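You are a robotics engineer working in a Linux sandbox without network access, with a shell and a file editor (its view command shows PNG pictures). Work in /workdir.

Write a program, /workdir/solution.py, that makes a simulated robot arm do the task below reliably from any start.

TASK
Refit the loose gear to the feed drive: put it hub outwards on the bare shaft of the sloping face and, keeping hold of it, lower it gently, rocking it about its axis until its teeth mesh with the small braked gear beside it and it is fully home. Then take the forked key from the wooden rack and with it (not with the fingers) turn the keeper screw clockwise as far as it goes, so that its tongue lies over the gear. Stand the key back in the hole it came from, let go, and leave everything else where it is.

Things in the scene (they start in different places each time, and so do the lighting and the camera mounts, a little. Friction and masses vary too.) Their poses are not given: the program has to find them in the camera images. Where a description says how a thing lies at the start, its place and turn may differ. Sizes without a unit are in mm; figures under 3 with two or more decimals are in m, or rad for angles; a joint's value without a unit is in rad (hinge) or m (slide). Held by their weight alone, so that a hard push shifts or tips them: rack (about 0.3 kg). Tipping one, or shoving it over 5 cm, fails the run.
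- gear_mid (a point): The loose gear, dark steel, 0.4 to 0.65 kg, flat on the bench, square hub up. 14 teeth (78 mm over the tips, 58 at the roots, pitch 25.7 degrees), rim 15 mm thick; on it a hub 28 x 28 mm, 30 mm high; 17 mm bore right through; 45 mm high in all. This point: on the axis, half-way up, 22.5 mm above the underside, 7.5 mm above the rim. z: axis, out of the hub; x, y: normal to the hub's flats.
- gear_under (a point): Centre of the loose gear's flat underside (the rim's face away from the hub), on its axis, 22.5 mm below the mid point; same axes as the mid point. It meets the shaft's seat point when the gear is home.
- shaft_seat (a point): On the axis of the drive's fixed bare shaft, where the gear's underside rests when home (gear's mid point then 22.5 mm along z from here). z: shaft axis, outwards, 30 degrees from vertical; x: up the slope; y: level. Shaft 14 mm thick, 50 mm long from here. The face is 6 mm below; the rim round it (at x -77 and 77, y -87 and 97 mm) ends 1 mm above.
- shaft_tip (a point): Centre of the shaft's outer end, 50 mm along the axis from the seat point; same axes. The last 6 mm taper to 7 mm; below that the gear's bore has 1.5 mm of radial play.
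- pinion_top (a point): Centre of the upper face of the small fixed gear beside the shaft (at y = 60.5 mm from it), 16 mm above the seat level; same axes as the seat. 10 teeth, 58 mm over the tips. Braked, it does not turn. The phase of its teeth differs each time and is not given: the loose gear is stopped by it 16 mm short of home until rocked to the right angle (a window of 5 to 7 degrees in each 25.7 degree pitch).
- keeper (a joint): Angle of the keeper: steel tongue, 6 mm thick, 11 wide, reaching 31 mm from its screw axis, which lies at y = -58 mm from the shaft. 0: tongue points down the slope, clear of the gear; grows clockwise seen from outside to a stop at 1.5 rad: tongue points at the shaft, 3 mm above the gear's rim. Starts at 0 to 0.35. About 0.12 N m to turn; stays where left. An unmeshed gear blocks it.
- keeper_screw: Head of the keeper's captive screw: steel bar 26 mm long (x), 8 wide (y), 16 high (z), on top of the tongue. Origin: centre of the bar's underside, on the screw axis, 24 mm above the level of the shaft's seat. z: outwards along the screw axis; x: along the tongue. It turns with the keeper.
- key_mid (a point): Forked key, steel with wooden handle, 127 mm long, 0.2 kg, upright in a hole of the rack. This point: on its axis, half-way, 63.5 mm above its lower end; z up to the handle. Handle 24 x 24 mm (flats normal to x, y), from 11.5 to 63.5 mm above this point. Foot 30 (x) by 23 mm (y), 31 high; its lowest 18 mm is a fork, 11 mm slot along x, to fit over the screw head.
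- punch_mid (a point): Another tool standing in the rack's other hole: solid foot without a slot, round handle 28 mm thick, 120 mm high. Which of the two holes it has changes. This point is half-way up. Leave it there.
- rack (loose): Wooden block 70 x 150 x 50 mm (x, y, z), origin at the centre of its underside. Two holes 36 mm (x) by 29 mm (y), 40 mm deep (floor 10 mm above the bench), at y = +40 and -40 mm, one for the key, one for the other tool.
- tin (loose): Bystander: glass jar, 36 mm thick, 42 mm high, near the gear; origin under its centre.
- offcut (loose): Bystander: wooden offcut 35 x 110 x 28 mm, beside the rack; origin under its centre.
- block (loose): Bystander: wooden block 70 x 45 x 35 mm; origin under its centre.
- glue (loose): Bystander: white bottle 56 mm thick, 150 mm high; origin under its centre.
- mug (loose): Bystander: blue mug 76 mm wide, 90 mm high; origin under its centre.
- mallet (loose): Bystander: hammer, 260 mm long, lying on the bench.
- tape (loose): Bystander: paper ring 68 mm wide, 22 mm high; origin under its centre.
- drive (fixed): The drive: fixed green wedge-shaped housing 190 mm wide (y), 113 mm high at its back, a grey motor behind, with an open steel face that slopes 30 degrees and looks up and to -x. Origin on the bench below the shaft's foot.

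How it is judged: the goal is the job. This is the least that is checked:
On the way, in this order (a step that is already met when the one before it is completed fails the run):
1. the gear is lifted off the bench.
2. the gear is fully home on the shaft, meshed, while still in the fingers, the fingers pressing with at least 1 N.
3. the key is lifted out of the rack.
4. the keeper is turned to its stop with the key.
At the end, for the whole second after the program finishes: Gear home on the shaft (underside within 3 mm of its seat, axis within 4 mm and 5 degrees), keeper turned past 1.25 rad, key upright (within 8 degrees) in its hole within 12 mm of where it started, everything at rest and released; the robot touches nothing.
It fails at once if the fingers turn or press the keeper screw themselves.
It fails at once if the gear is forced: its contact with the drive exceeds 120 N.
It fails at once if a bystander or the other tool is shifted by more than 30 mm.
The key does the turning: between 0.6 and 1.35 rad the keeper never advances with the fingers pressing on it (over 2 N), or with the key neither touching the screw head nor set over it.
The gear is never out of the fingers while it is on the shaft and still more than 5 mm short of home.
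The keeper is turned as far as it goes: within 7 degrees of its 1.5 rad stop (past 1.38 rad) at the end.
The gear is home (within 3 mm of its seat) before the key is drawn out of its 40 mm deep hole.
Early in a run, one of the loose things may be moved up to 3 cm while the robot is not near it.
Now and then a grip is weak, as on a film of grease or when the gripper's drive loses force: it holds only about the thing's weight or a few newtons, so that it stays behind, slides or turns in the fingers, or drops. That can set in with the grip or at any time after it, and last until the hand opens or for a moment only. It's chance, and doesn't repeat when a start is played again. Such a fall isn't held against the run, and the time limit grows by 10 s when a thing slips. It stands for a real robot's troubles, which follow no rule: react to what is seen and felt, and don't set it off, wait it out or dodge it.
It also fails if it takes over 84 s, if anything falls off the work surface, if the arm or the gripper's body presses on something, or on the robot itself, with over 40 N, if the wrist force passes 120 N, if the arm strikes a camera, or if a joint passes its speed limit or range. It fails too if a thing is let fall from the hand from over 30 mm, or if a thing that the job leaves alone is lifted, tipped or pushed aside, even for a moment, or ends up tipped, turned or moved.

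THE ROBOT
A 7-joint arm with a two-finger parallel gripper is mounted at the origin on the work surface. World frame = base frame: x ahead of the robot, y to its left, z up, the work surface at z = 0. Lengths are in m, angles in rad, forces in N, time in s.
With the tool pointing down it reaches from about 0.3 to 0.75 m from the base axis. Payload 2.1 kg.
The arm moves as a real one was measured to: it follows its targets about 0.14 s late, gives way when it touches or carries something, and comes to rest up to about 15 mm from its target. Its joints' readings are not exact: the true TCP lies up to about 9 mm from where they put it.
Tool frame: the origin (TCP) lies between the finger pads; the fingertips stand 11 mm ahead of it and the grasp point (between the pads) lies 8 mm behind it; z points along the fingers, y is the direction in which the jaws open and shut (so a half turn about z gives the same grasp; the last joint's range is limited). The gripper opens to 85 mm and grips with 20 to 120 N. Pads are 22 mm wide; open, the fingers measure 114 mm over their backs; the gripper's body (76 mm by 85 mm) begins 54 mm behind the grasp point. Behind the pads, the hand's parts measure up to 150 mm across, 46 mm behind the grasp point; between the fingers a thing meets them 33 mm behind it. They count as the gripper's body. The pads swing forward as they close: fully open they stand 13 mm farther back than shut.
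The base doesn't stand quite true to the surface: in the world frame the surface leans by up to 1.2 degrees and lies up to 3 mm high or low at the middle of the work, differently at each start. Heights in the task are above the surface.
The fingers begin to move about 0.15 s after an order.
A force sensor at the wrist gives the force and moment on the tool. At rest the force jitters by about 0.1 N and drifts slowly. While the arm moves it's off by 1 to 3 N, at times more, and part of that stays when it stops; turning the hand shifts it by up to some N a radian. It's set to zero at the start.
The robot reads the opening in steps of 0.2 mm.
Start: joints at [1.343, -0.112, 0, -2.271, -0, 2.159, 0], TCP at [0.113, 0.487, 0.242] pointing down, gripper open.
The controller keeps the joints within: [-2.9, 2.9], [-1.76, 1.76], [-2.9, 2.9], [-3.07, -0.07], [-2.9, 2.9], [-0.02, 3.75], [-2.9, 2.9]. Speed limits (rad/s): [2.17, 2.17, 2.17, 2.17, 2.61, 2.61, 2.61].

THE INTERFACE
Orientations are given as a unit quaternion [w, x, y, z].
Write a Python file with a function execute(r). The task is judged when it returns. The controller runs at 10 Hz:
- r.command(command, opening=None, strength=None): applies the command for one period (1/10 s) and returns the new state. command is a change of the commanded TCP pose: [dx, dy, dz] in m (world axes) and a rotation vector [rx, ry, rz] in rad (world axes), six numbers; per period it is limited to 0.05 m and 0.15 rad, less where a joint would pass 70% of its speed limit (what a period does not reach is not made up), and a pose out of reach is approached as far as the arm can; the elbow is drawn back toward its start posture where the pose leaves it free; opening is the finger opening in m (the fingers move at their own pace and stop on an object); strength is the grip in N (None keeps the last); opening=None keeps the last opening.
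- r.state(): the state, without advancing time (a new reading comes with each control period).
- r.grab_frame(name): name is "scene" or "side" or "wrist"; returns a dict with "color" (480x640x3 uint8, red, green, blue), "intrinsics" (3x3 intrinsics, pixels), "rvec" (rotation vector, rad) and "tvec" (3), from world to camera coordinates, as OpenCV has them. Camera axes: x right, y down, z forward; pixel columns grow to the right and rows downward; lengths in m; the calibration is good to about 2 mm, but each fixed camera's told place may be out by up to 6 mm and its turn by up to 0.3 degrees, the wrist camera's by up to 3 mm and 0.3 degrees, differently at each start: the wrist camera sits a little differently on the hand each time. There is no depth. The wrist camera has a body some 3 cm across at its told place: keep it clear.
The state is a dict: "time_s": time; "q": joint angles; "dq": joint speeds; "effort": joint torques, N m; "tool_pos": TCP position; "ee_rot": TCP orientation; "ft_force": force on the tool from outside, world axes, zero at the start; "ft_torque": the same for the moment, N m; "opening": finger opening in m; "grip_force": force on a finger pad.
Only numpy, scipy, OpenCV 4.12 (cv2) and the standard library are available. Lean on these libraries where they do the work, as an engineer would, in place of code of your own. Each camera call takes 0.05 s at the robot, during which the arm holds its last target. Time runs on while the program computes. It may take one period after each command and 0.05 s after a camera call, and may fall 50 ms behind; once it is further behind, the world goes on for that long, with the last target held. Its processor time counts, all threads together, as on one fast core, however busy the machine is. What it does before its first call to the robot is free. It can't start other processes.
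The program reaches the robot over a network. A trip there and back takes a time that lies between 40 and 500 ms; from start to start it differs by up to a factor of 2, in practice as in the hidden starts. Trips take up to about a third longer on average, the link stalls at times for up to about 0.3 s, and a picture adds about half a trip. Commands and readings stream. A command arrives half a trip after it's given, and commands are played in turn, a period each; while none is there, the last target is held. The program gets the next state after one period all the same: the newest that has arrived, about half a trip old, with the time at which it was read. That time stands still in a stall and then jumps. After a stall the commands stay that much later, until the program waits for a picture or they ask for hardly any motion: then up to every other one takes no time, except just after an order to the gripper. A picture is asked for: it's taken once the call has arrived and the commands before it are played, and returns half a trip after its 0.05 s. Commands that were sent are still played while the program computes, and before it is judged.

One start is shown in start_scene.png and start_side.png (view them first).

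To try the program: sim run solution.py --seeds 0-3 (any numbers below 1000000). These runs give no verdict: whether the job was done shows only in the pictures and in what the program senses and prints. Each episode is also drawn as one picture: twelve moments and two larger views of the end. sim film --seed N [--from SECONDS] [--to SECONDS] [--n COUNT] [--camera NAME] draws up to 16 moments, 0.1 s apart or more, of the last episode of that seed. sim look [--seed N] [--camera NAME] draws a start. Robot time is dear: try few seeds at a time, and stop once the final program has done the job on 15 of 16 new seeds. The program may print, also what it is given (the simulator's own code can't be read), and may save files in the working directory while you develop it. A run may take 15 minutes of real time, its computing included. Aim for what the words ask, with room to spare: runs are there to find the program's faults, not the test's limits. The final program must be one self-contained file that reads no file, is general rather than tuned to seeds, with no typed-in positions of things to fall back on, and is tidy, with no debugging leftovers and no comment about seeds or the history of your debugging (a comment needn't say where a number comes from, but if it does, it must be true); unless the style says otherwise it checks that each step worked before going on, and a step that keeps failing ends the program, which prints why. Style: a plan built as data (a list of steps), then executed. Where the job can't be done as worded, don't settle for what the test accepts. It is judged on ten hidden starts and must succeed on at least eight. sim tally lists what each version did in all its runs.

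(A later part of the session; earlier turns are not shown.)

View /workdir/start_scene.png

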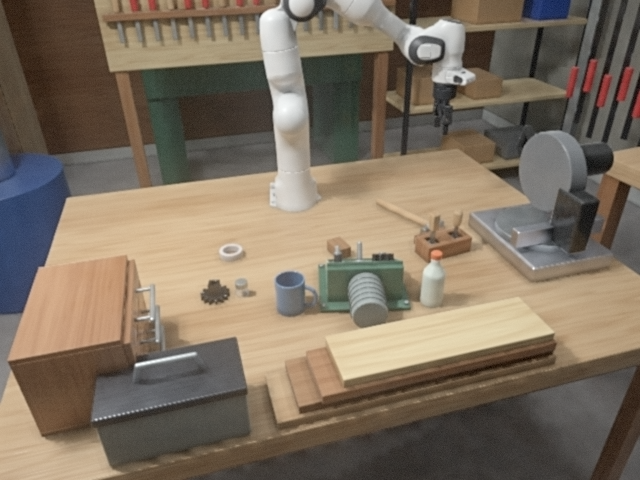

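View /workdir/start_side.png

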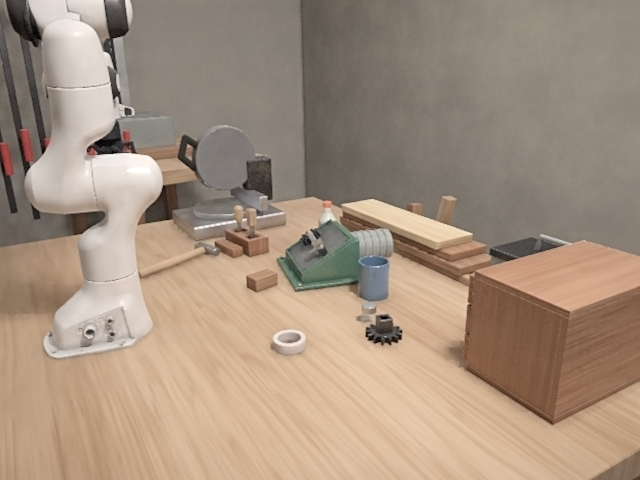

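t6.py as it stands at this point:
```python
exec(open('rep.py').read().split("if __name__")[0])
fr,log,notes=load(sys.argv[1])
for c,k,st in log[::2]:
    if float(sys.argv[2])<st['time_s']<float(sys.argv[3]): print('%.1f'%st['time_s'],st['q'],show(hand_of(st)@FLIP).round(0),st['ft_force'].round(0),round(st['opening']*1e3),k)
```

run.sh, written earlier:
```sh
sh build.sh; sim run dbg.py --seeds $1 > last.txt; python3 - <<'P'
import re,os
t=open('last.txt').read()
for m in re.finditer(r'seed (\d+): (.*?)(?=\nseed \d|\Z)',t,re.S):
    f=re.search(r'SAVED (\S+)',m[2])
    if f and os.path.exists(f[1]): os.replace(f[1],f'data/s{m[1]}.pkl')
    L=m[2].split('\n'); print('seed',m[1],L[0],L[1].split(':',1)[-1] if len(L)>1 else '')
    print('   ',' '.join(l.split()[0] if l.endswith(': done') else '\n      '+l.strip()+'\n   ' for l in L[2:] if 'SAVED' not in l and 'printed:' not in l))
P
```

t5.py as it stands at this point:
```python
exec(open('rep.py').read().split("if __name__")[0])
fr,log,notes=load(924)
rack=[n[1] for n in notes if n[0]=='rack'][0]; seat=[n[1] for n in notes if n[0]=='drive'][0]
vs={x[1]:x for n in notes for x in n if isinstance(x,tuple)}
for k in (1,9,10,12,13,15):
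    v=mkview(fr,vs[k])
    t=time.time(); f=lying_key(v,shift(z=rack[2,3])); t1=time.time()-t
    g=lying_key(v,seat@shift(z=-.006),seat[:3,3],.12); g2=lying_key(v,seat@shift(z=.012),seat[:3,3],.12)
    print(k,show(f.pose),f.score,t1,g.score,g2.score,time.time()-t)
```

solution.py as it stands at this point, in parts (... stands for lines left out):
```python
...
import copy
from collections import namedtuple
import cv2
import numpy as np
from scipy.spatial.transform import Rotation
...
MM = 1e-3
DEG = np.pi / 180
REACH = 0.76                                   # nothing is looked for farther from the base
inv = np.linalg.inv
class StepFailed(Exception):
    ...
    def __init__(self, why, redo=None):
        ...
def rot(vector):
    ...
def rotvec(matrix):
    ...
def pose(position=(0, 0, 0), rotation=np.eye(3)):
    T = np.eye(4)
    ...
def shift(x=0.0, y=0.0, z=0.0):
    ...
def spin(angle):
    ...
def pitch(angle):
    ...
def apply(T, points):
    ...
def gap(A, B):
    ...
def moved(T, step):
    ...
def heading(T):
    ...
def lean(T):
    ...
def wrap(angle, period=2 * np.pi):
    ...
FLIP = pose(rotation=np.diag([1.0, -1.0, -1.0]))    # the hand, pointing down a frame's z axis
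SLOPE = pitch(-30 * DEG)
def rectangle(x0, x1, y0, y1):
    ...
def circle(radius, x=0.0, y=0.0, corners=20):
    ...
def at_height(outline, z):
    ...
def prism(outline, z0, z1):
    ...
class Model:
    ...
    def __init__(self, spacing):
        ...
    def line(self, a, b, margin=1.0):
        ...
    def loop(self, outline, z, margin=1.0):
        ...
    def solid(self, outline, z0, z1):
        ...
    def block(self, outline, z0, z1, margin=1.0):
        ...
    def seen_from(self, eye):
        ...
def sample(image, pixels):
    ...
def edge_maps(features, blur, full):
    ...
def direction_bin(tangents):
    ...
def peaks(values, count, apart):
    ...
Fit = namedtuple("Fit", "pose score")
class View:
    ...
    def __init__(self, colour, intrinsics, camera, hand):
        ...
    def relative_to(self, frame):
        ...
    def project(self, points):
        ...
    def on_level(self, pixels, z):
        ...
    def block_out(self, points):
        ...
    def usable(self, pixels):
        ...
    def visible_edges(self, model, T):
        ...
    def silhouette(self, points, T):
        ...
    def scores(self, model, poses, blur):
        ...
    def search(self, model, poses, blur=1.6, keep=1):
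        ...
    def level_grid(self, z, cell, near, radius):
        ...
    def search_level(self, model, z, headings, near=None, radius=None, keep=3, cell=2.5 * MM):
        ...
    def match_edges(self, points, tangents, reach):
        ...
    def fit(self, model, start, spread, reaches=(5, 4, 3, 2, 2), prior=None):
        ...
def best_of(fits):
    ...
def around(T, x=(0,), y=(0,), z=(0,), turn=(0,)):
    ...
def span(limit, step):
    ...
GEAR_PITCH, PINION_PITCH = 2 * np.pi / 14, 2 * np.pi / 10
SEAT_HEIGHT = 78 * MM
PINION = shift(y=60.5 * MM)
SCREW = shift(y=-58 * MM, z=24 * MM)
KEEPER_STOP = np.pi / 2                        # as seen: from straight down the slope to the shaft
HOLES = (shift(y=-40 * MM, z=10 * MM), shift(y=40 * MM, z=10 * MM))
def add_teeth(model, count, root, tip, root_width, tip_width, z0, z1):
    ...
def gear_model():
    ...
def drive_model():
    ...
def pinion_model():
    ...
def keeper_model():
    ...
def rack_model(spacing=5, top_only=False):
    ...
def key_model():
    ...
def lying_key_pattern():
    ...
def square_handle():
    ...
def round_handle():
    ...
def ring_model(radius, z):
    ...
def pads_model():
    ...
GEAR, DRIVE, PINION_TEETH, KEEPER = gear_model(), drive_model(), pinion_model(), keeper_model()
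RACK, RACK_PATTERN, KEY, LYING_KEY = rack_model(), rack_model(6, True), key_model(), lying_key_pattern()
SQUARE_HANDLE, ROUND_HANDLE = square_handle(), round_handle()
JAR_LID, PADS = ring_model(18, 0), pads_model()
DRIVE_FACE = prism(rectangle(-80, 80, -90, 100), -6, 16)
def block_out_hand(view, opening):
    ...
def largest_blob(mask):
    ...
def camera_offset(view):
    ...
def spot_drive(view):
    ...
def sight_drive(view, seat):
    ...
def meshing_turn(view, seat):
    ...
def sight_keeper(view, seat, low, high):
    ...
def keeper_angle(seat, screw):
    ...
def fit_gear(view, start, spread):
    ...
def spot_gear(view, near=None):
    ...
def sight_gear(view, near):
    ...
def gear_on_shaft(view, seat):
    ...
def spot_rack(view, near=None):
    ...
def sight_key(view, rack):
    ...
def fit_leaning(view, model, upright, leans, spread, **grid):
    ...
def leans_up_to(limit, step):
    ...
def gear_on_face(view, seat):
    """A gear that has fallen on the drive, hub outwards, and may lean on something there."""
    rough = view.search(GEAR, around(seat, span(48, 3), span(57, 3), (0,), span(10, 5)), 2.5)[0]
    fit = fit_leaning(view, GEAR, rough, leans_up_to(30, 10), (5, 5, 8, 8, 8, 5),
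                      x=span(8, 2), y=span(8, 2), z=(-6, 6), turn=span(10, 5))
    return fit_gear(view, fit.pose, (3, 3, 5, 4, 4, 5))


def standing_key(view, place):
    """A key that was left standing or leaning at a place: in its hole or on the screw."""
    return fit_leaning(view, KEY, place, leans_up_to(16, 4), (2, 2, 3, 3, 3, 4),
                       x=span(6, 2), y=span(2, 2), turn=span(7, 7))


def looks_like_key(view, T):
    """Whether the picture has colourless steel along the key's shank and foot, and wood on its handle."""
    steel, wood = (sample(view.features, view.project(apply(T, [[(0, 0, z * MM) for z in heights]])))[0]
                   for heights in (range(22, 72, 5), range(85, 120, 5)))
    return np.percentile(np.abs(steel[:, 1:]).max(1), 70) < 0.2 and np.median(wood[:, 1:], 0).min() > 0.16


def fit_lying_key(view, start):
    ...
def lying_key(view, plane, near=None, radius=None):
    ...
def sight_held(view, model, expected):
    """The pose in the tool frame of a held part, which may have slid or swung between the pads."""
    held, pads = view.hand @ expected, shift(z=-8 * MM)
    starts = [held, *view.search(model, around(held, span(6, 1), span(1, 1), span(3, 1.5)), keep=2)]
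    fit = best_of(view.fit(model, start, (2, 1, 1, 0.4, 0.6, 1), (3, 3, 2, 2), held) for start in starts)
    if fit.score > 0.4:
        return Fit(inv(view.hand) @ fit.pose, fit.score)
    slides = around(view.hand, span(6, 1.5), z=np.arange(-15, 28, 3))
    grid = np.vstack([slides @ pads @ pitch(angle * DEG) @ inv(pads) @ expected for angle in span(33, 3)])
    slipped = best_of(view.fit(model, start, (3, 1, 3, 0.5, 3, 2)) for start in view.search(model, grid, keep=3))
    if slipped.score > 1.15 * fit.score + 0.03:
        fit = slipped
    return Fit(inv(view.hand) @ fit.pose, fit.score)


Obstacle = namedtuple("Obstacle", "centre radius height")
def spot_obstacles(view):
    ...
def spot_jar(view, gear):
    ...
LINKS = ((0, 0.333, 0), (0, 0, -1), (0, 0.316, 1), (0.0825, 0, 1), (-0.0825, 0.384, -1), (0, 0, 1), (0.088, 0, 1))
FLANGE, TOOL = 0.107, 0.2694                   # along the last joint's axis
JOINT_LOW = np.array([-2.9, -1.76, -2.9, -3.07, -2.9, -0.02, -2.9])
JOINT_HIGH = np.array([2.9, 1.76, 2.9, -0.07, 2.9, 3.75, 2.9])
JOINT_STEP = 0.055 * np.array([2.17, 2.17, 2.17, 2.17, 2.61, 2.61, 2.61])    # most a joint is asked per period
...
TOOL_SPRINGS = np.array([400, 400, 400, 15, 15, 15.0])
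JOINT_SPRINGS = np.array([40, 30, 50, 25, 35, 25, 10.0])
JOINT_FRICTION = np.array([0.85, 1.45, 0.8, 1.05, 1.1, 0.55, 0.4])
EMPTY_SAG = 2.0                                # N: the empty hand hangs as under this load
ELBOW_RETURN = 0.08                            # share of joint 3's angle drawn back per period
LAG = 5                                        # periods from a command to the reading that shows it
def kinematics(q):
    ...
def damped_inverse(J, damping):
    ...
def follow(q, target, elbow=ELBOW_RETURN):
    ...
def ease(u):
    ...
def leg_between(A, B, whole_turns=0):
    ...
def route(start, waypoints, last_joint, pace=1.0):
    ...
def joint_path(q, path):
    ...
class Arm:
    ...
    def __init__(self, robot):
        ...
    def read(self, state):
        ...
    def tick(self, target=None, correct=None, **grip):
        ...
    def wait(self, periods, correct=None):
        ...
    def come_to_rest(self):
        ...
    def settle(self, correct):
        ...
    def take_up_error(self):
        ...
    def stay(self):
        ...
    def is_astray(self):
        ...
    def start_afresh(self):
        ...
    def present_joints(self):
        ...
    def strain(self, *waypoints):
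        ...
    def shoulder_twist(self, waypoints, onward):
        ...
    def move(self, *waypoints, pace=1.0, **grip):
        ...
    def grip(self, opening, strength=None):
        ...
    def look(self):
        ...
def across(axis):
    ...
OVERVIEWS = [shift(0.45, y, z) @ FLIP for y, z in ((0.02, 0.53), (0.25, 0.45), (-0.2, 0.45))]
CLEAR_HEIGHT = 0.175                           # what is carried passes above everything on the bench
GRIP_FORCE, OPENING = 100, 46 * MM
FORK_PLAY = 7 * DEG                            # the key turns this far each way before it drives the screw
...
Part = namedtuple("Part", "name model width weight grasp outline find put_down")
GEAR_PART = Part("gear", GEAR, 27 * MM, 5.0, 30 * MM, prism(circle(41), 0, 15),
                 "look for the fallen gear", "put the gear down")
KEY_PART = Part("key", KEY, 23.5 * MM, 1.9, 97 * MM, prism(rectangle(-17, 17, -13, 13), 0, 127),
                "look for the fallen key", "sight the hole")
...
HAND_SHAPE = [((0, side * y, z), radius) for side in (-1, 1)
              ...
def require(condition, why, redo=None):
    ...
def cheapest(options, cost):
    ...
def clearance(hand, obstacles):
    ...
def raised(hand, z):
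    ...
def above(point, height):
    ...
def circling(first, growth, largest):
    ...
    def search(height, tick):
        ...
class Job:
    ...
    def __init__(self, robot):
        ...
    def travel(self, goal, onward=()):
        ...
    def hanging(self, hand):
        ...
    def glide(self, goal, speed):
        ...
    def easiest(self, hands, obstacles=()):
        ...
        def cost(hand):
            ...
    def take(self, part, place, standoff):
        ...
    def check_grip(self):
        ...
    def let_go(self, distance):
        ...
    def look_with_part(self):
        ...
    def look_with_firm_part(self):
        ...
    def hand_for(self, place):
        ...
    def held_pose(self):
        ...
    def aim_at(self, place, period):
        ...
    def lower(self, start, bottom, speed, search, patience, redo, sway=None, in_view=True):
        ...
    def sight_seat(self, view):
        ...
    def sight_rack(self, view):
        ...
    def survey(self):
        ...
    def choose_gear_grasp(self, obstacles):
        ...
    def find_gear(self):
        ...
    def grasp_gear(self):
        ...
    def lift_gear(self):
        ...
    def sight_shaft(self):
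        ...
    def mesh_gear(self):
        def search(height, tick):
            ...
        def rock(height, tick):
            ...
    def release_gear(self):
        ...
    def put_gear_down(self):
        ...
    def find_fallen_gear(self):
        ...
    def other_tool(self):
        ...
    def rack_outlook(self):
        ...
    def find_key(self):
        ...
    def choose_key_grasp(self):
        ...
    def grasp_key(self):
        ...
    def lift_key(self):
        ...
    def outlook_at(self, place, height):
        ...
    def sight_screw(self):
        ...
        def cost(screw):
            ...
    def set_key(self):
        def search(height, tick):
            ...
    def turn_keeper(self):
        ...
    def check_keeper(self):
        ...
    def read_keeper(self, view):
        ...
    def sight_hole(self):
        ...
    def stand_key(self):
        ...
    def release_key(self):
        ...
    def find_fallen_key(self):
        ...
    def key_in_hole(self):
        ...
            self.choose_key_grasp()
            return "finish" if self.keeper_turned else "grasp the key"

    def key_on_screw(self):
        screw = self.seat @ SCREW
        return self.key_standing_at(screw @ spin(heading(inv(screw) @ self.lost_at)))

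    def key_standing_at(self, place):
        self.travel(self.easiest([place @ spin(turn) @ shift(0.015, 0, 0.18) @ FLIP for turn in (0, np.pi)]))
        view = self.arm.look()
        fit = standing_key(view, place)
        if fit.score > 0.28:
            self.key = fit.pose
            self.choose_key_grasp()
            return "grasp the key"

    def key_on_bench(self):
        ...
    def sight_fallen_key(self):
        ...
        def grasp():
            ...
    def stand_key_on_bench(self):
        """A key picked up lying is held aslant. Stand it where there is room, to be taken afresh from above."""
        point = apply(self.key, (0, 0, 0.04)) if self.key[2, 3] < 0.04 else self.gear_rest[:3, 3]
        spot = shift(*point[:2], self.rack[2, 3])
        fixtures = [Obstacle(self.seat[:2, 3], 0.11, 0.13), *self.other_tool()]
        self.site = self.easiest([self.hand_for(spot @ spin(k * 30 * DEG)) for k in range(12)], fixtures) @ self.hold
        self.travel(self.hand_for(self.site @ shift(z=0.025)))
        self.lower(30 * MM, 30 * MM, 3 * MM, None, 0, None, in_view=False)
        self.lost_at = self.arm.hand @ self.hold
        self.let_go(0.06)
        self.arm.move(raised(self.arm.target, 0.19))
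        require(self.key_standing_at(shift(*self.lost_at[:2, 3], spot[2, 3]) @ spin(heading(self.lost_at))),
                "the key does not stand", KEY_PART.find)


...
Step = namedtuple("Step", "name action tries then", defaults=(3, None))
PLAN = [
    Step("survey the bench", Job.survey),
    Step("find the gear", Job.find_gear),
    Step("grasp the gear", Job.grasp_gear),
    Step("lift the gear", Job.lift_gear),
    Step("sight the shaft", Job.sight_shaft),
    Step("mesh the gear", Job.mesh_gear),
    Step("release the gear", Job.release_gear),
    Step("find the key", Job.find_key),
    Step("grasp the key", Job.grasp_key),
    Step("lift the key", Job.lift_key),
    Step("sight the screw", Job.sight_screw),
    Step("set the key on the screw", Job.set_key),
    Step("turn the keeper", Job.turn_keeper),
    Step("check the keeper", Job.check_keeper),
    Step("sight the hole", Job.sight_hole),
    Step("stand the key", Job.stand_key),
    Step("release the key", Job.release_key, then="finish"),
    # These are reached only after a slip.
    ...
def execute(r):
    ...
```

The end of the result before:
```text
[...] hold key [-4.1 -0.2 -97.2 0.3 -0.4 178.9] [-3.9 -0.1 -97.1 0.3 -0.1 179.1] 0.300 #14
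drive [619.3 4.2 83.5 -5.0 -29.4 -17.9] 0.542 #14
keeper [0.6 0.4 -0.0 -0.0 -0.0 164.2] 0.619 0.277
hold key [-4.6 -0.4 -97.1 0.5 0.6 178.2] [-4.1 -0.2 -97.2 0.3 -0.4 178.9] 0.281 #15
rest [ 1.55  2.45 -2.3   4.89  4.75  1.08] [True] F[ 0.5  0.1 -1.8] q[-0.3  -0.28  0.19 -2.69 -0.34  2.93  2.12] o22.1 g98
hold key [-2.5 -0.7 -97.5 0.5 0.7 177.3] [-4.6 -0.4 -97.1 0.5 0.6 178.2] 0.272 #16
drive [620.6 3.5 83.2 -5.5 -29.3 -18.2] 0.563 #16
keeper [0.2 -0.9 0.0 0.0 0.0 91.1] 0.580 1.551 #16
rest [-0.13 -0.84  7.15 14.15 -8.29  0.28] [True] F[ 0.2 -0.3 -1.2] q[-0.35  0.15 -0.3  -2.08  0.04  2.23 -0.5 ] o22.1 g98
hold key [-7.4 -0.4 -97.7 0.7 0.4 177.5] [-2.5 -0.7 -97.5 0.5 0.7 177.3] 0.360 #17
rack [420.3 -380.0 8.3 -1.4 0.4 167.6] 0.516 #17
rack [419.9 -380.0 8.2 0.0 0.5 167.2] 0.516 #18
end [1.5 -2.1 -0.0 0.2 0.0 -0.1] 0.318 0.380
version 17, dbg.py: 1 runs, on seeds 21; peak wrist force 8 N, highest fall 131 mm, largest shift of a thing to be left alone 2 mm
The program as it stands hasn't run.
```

```bash
cd /workdir && python3 t6.py 21 45.4 60 | awk 'NR%2==0'; python3 -c "
import cv2,numpy as np
m=cv2.imread('m.png'); print(m.shape); cv2.imwrite('m2.png',m[960:])"
```

View /workdir/m2.png

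```text
46.1 [-0.09 -0.06  0.06 -2.76 -1.77  2.68 -0.71] [428. -58.  92. -46.  19. 127.] [ 0. -0. -2.] 22 {}
46.5 [-0.09 -0.06  0.   -2.75 -1.77  2.75 -0.71] [429. -59.  91. -44.  15. 127.] [-1. -0. -3.] 22 {}
46.9 [-0.14 -0.06 -0.07 -2.72 -1.76  2.92 -0.75] [435. -62.  97. -39.   7. 125.] [-0. -0. -2.] 22 {}
47.3 [-0.21 -0.03 -0.13 -2.73 -1.45  3.13 -1.05] [441. -66. 101. -31.  -4. 121.] [ 1. -0. -2.] 22 {}
47.7 [ 0.05 -0.03 -0.36 -2.79 -0.75  3.18 -1.66] [455. -73. 105. -27.  -8. 119.] [ 0.  0. -2.] 22 {}
48.1 [ 0.64 -0.07 -0.85 -2.78 -0.    3.07 -2.25] [460. -88. 108. -20. -11. 115.] [-1. -0. -2.] 22 {}
48.5 [ 0.87 -0.1  -1.12 -2.65  0.44  2.76 -2.59] [459. -88. 115.  -6. -20. 110.] [-1. -0. -1.] 22 {}
48.9 [ 0.82  0.03 -1.16 -2.47  0.73  2.37 -2.73] [466. -82. 134.   8. -29. 103.] [ 0. -0. -1.] 22 {}
49.3 [ 0.52  0.22 -0.96 -2.3   0.8   2.05 -2.74] [469. -92. 135.  20. -30.  99.] [ 1. -0. -2.] 22 {}
49.7 [ 0.31  0.29 -0.79 -2.2   0.8   1.9  -2.72] [470. -96. 134.  26. -31.  97.] [ 0.  0. -1.] 22 {}
50.1 [ 0.17  0.3  -0.66 -2.16  0.77  1.89 -2.68] [473. -98. 131.  28. -31.  96.] [ 0.  0. -2.] 22 {}
50.5 [ 0.03  0.3  -0.53 -2.15  0.8   1.84 -2.65] [474. -93. 136.  32. -34.  91.] [ 0.  2. -2.] 22 {}
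50.9 [-0.16  0.37 -0.44 -2.1   0.85  1.73 -2.63] [ 469. -109.  132.   37.  -40.   83.] [-0. -0. -1.] 22 {}
51.3 [-0.19  0.36 -0.38 -2.09  0.85  1.74 -2.61] [ 473. -100.  133.   38.  -40.   83.] [ 0.  0. -2.] 22 {}
51.7 [-0.28  0.35 -0.29 -2.09  0.83  1.75 -2.6 ] [ 473. -102.  134.   38.  -40.   83.] [ 1.  0. -2.] 22 {}
52.1 [-0.36  0.35 -0.22 -2.09  0.8   1.77 -2.59] [ 471. -104.  133.   38.  -40.   83.] [ 0.  0. -1.] 22 {}
52.5 [-0.42  0.37 -0.15 -2.09  0.79  1.8  -2.59] [ 471. -104.  121.   38.  -39.   83.] [ 0.  0. -2.] 22 {}
52.9 [-0.47  0.39 -0.09 -2.09  0.78  1.82 -2.59] [ 471. -103.  110.   39.  -39.   83.] [ 0.  0. -2.] 22 {}
53.3 [-0.52  0.4  -0.04 -2.09  0.76  1.84 -2.59] [ 471. -103.  106.   38.  -39.   84.] [ 0. -0. -2.] 22 {}
53.7 [-0.55  0.4  -0.   -2.09  0.76  1.85 -2.59] [ 472. -103.  103.   38.  -40.   84.] [ 0.  0. -1.] 22 {}
54.1 [-0.59  0.41  0.03 -2.09  0.75  1.86 -2.59] [ 471. -104.  103.   39.  -40.   84.] [-0. -0.  1.] 22 {}
54.5 [-0.62  0.41  0.06 -2.09  0.74  1.86 -2.59] [ 471. -104.  103.   39.  -40.   84.] [-1. -1.  4.] 22 {}
54.9 [-0.64  0.41  0.09 -2.09  0.73  1.86 -2.58] [ 471. -102.  105.   39.  -40.   84.] [ 0. -0.  1.] 45 {}
55.3 [-0.66  0.41  0.11 -2.09  0.73  1.86 -2.58] [ 472. -102.  107.   39.  -41.   84.] [ 0. -0.  0.] 46 {}
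55.7 [-0.68  0.41  0.12 -2.08  0.7   1.84 -2.56] [ 471. -112.  112.   39.  -40.   84.] [ 0.  2. -0.] 46 {}
56.1 [-0.75  0.39  0.12 -1.99  0.65  1.74 -2.54] [ 470. -152.  145.   39.  -40.   84.] [-0. -0.  0.] 46 {}
56.5 [-0.76  0.35  0.12 -1.97  0.65  1.68 -2.5 ] [ 472. -151.  178.   39.  -40.   84.] [1. 1. 0.] 46 {}
56.9 [-0.76  0.31  0.13 -1.98  0.64  1.68 -2.44] [ 473. -151.  193.   38.  -38.   83.] [0. 0. 0.] 46 {}
57.3 [-0.74  0.26  0.14 -2.03  0.6   1.77 -2.23] [ 474. -148.  188.   36.  -30.   74.] [ 0. -0.  1.] 46 {}
57.7 [-0.65  0.15  0.15 -2.12  0.52  1.92 -1.83] [ 479. -136.  190.   30.  -18.   59.] [ 0. -0.  0.] 46 {}
58.1 [-0.56  0.06  0.17 -2.21  0.38  2.08 -1.32] [ 484. -122.  190.   21.   -7.   40.] [ 0. -0.  1.] 46 {}
58.5 [-0.49 -0.01  0.2  -2.29  0.21  2.21 -0.77] [ 486. -110.  190.   10.   -1.   20.] [ 0.  0. -1.] 46 {}
58.9 [-0.44 -0.03  0.22 -2.32  0.06  2.27 -0.36] [ 487. -102.  189.    2.    0.    6.] [0. 0. 1.] 46 {}
59.3 [-0.42 -0.04  0.22 -2.34  0.    2.29 -0.22] [488. -99. 189.  -0.   1.   1.] [ 1. -0.  0.] 46 {}
(2880, 1920, 3)
```

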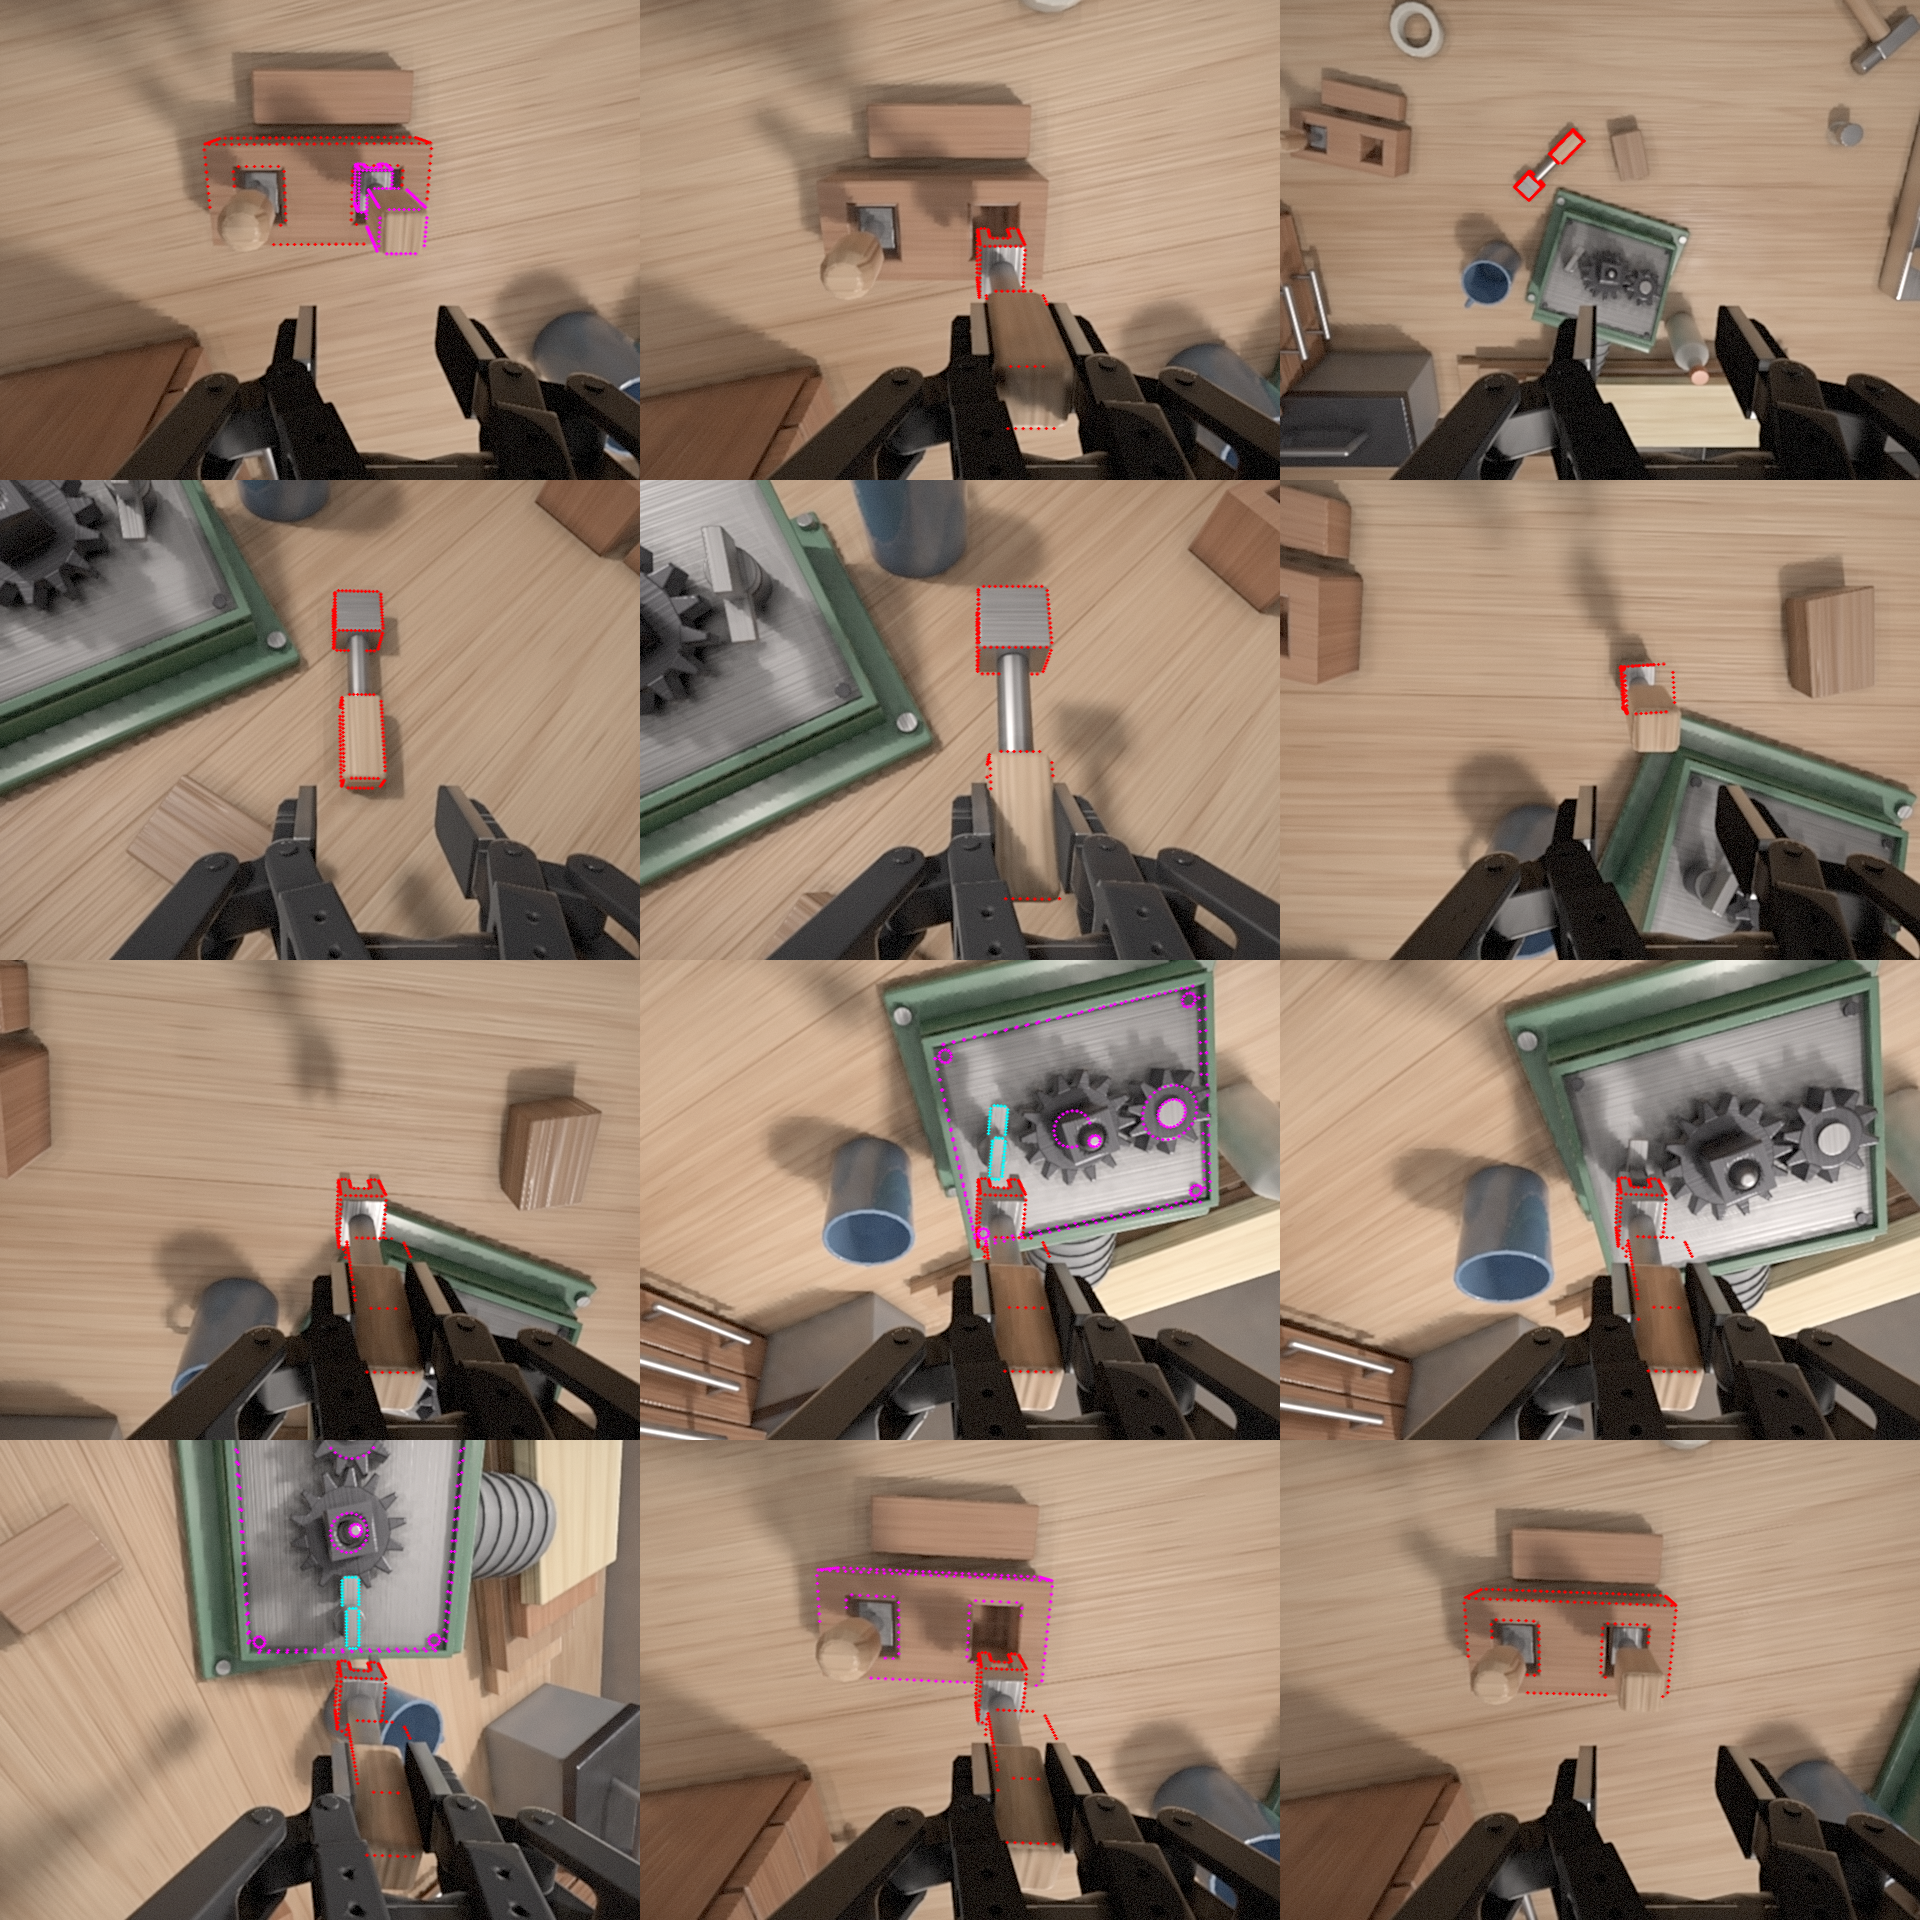

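```bash
cd /workdir && cp data/s21.pkl data/s621.pkl; python3 - <<'P'
exec(open('ed.py').read())
between(c,"def standing_key","def looks_like_key",'''def standing_key(view, place, tilt):
    """A key that was left standing at a place, and may lean by up to `tilt` degrees."""
    return fit_leaning(view, KEY, place, leans_up_to(tilt, 4), (3, 3, 3, 1 + tilt / 4, 1 + tilt / 4, 4),
                       x=span(8, 2), y=span(8, 2), turn=span(7, 7))


''')
sub(c,"slides = around(view.hand, span(6, 1.5), z=np.arange(-15, 28, 3))","slides = around(view.hand, span(10, 2), z=np.arange(-15, 28, 3))")
sub(e,"self.key_standing_at(screw @ spin(heading(inv(screw) @ self.lost_at)))","self.key_standing_at(screw @ spin(heading(inv(screw) @ self.lost_at)), 8)")
sub(e,"def key_standing_at(self, place):","def key_standing_at(self, place, tilt):")
sub(e,"shift(0.015, 0, 0.18)","shift(-0.015, 0, 0.18)")
sub(e,"standing_key(view, place)","standing_key(view, place, tilt)")
sub(e,'''        require(self.key_standing_at(shift(*self.lost_at[:2, 3], spot[2, 3]) @ spin(heading(self.lost_at))),
                "the key does not stand", KEY_PART.find)''','''        place = shift(*self.lost_at[:2, 3], spot[2, 3]) @ spin(heading(self.lost_at))
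        require(self.key_standing_at(place, 0), "the key does not stand", KEY_PART.find)''')
P
cat > t5.py <<'P'
exec(open('rep.py').read().split("if __name__")[0])
fr,log,notes=load(621)
vs={x[1]:x for n in notes for x in n if isinstance(x,tuple)}
v=mkview(fr,vs[12]); f=standing_key(v,shift(.478,-.098,.008)@spin(np.pi*1.02),0); print(show(f.pose),f.score)
n=[n for n in notes if n[0]=='hold' and n[-1][1]==13][0]; v2=mkview(fr,n[-1]); g=sight_held(v2,KEY,n[3]); print(show(FLIP@g.pose),g.score)
tile([draw(v,[(KEY,f.pose)],2,(600,600)),draw(v2,[(KEY,v2.hand@g.pose)],2,(600,600))],2)
P
python3 t5.py
DROPS='[["set the key on the screw",8]]' sh run.sh 23; python3 rep.py 23 | tail -22;  sim tally | tail -2
```

```text
[ 472.57  -95.66    5.66   -0.21    0.65 -174.61] 0.40761043883413045
[ -3.86  -0.07 -97.09   0.25  -0.11 179.12] 0.3463165799918429
seed 23 ran (58.75 s, 2.99 s of it while the program computed)  {'wrist_N': 6.56, 'joint_speed': 0.54}
    2.8 5.7 11.2 13.1 16.7 22.3 24.4 26.5 30.2 31.8 34.5 
      0.0 s HARNESS drop in set the key on the screw
    
      37.5 s  set the key on the screw: the key slipped out of the fingers
    
      38.5 s  look for the fallen key: done
    
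      43.8 s  grasp the key: the fingers have no firm grip on the key's flats
    
      45.2 s  look for the fallen key: done
    
      50.8 s  grasp the key: the fingers have no firm grip on the key's flats
    
      52.1 s  look for the fallen key: done
    
      57.4 s  grasp the key: the fingers have no firm grip on the key's flats
    
      giving up: the step 'grasp the key' keeps failing
   
gear [438.8 -266.2 6.1 -1.0 0.2 70.0] 0.496 #2
hold gear [1.9 0.3 -31.1 -0.0 -0.2 179.8] [0.7 0.0 -31.5 0.0 -0.0 -180.0] 0.557 #3
rest [-1.83 -1.41 -1.64 -7.25  3.56  3.98] [True, False, False] F[-0.4 -0.7 -4.9] q[-0.17  0.03  0.18 -2.41 -0.63  2.89  0.9 ] o26.3 g100
hold gear [1.9 0.3 -30.8 0.3 0.4 -179.8] [1.9 0.3 -31.1 -0.0 -0.2 179.8] 0.556 #4
drive [610.9 6.7 87.6 -4.6 -30.8 -17.1] 0.545 #4
hold gear [1.7 0.4 -30.8 0.2 0.4 -179.8] [1.9 0.3 -30.8 0.3 0.4 -179.8] 0.432 #5
drive [610.4 6.6 87.5 -4.5 -30.9 -17.0] 0.584 #6
home [-1.2 0.7 -2.0 -0.3 1.1 2.1] 0.479 #6
rest [ 1.27 -2.47  1.11 -4.66 -3.03  8.81] [True] F[-0.1 -0.7  0.1] q[ 0.41  0.12  0.16 -2.11 -0.02  2.23  0.54] o45.9 g0
rack [451.3 279.0 1.9 0.1 -0.9 2.8] 0.562 #7
key [-0.5 -39.6 9.9 -0.1 0.0 0.1] 0.422 0.304
hold key [0.4 -0.6 -97.3 -0.1 0.4 0.4] [-0.9 -0.0 -96.6 0.0 -0.0 0.0] 0.547 #8
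rest [ 1.   -1.79 -0.75 -1.98  1.06 -7.39] [True, False, False] F[-0.6 -0.4 -2.1] q[-0.06 -0.24 -0.03 -2.65 -0.51  2.92  0.92] o22.8 g98
hold key [1.0 -0.5 -97.8 -0.2 0.3 1.0] [0.4 -0.6 -97.3 -0.1 0.4 0.4] 0.444 #9
drive [612.1 6.6 87.9 -4.4 -30.9 -16.9] 0.594 #9
keeper [0.5 0.2 -0.0 -0.0 0.0 170.9] 0.537 0.160
rest [ 5.23 -3.65 -0.48  4.14 -7.13 -6.56] [True] F[-0.4 -0.5  0.2] q[-0.09 -0.46  0.09 -2.78 -0.36  2.82  0.77] o45.9 g0
fallen [577.7 -52.7 108.3 -2.4 -35.3 -26.0] 0.340 #10
rest [-2.88 -0.93 -4.5   3.11  4.68 -1.37] [True] F[-0.8 -0.5 -0.2] q[-0.17 -0.44  0.17 -2.77 -0.28  2.84  0.72] o45.9 g0
fallen [578.7 -55.1 107.8 -6.3 -35.0 -21.1] 0.324 #11
rest [ 2.58 -1.9  -4.04 -5.3  11.17 -6.14] [True] F[-0.5 -0.8  0.2] q[-0.15 -0.46  0.15 -2.79 -0.27  2.85  0.6 ] o45.9 g0
fallen [578.3 -56.6 108.8 -5.9 -38.3 -20.6] 0.392 #12
version 18, dbg.py: 1 runs, on seeds 23; peak wrist force 7 N, highest fall 21 mm, largest shift of a thing to be left alone 276 mm
The program as it stands hasn't run.
```

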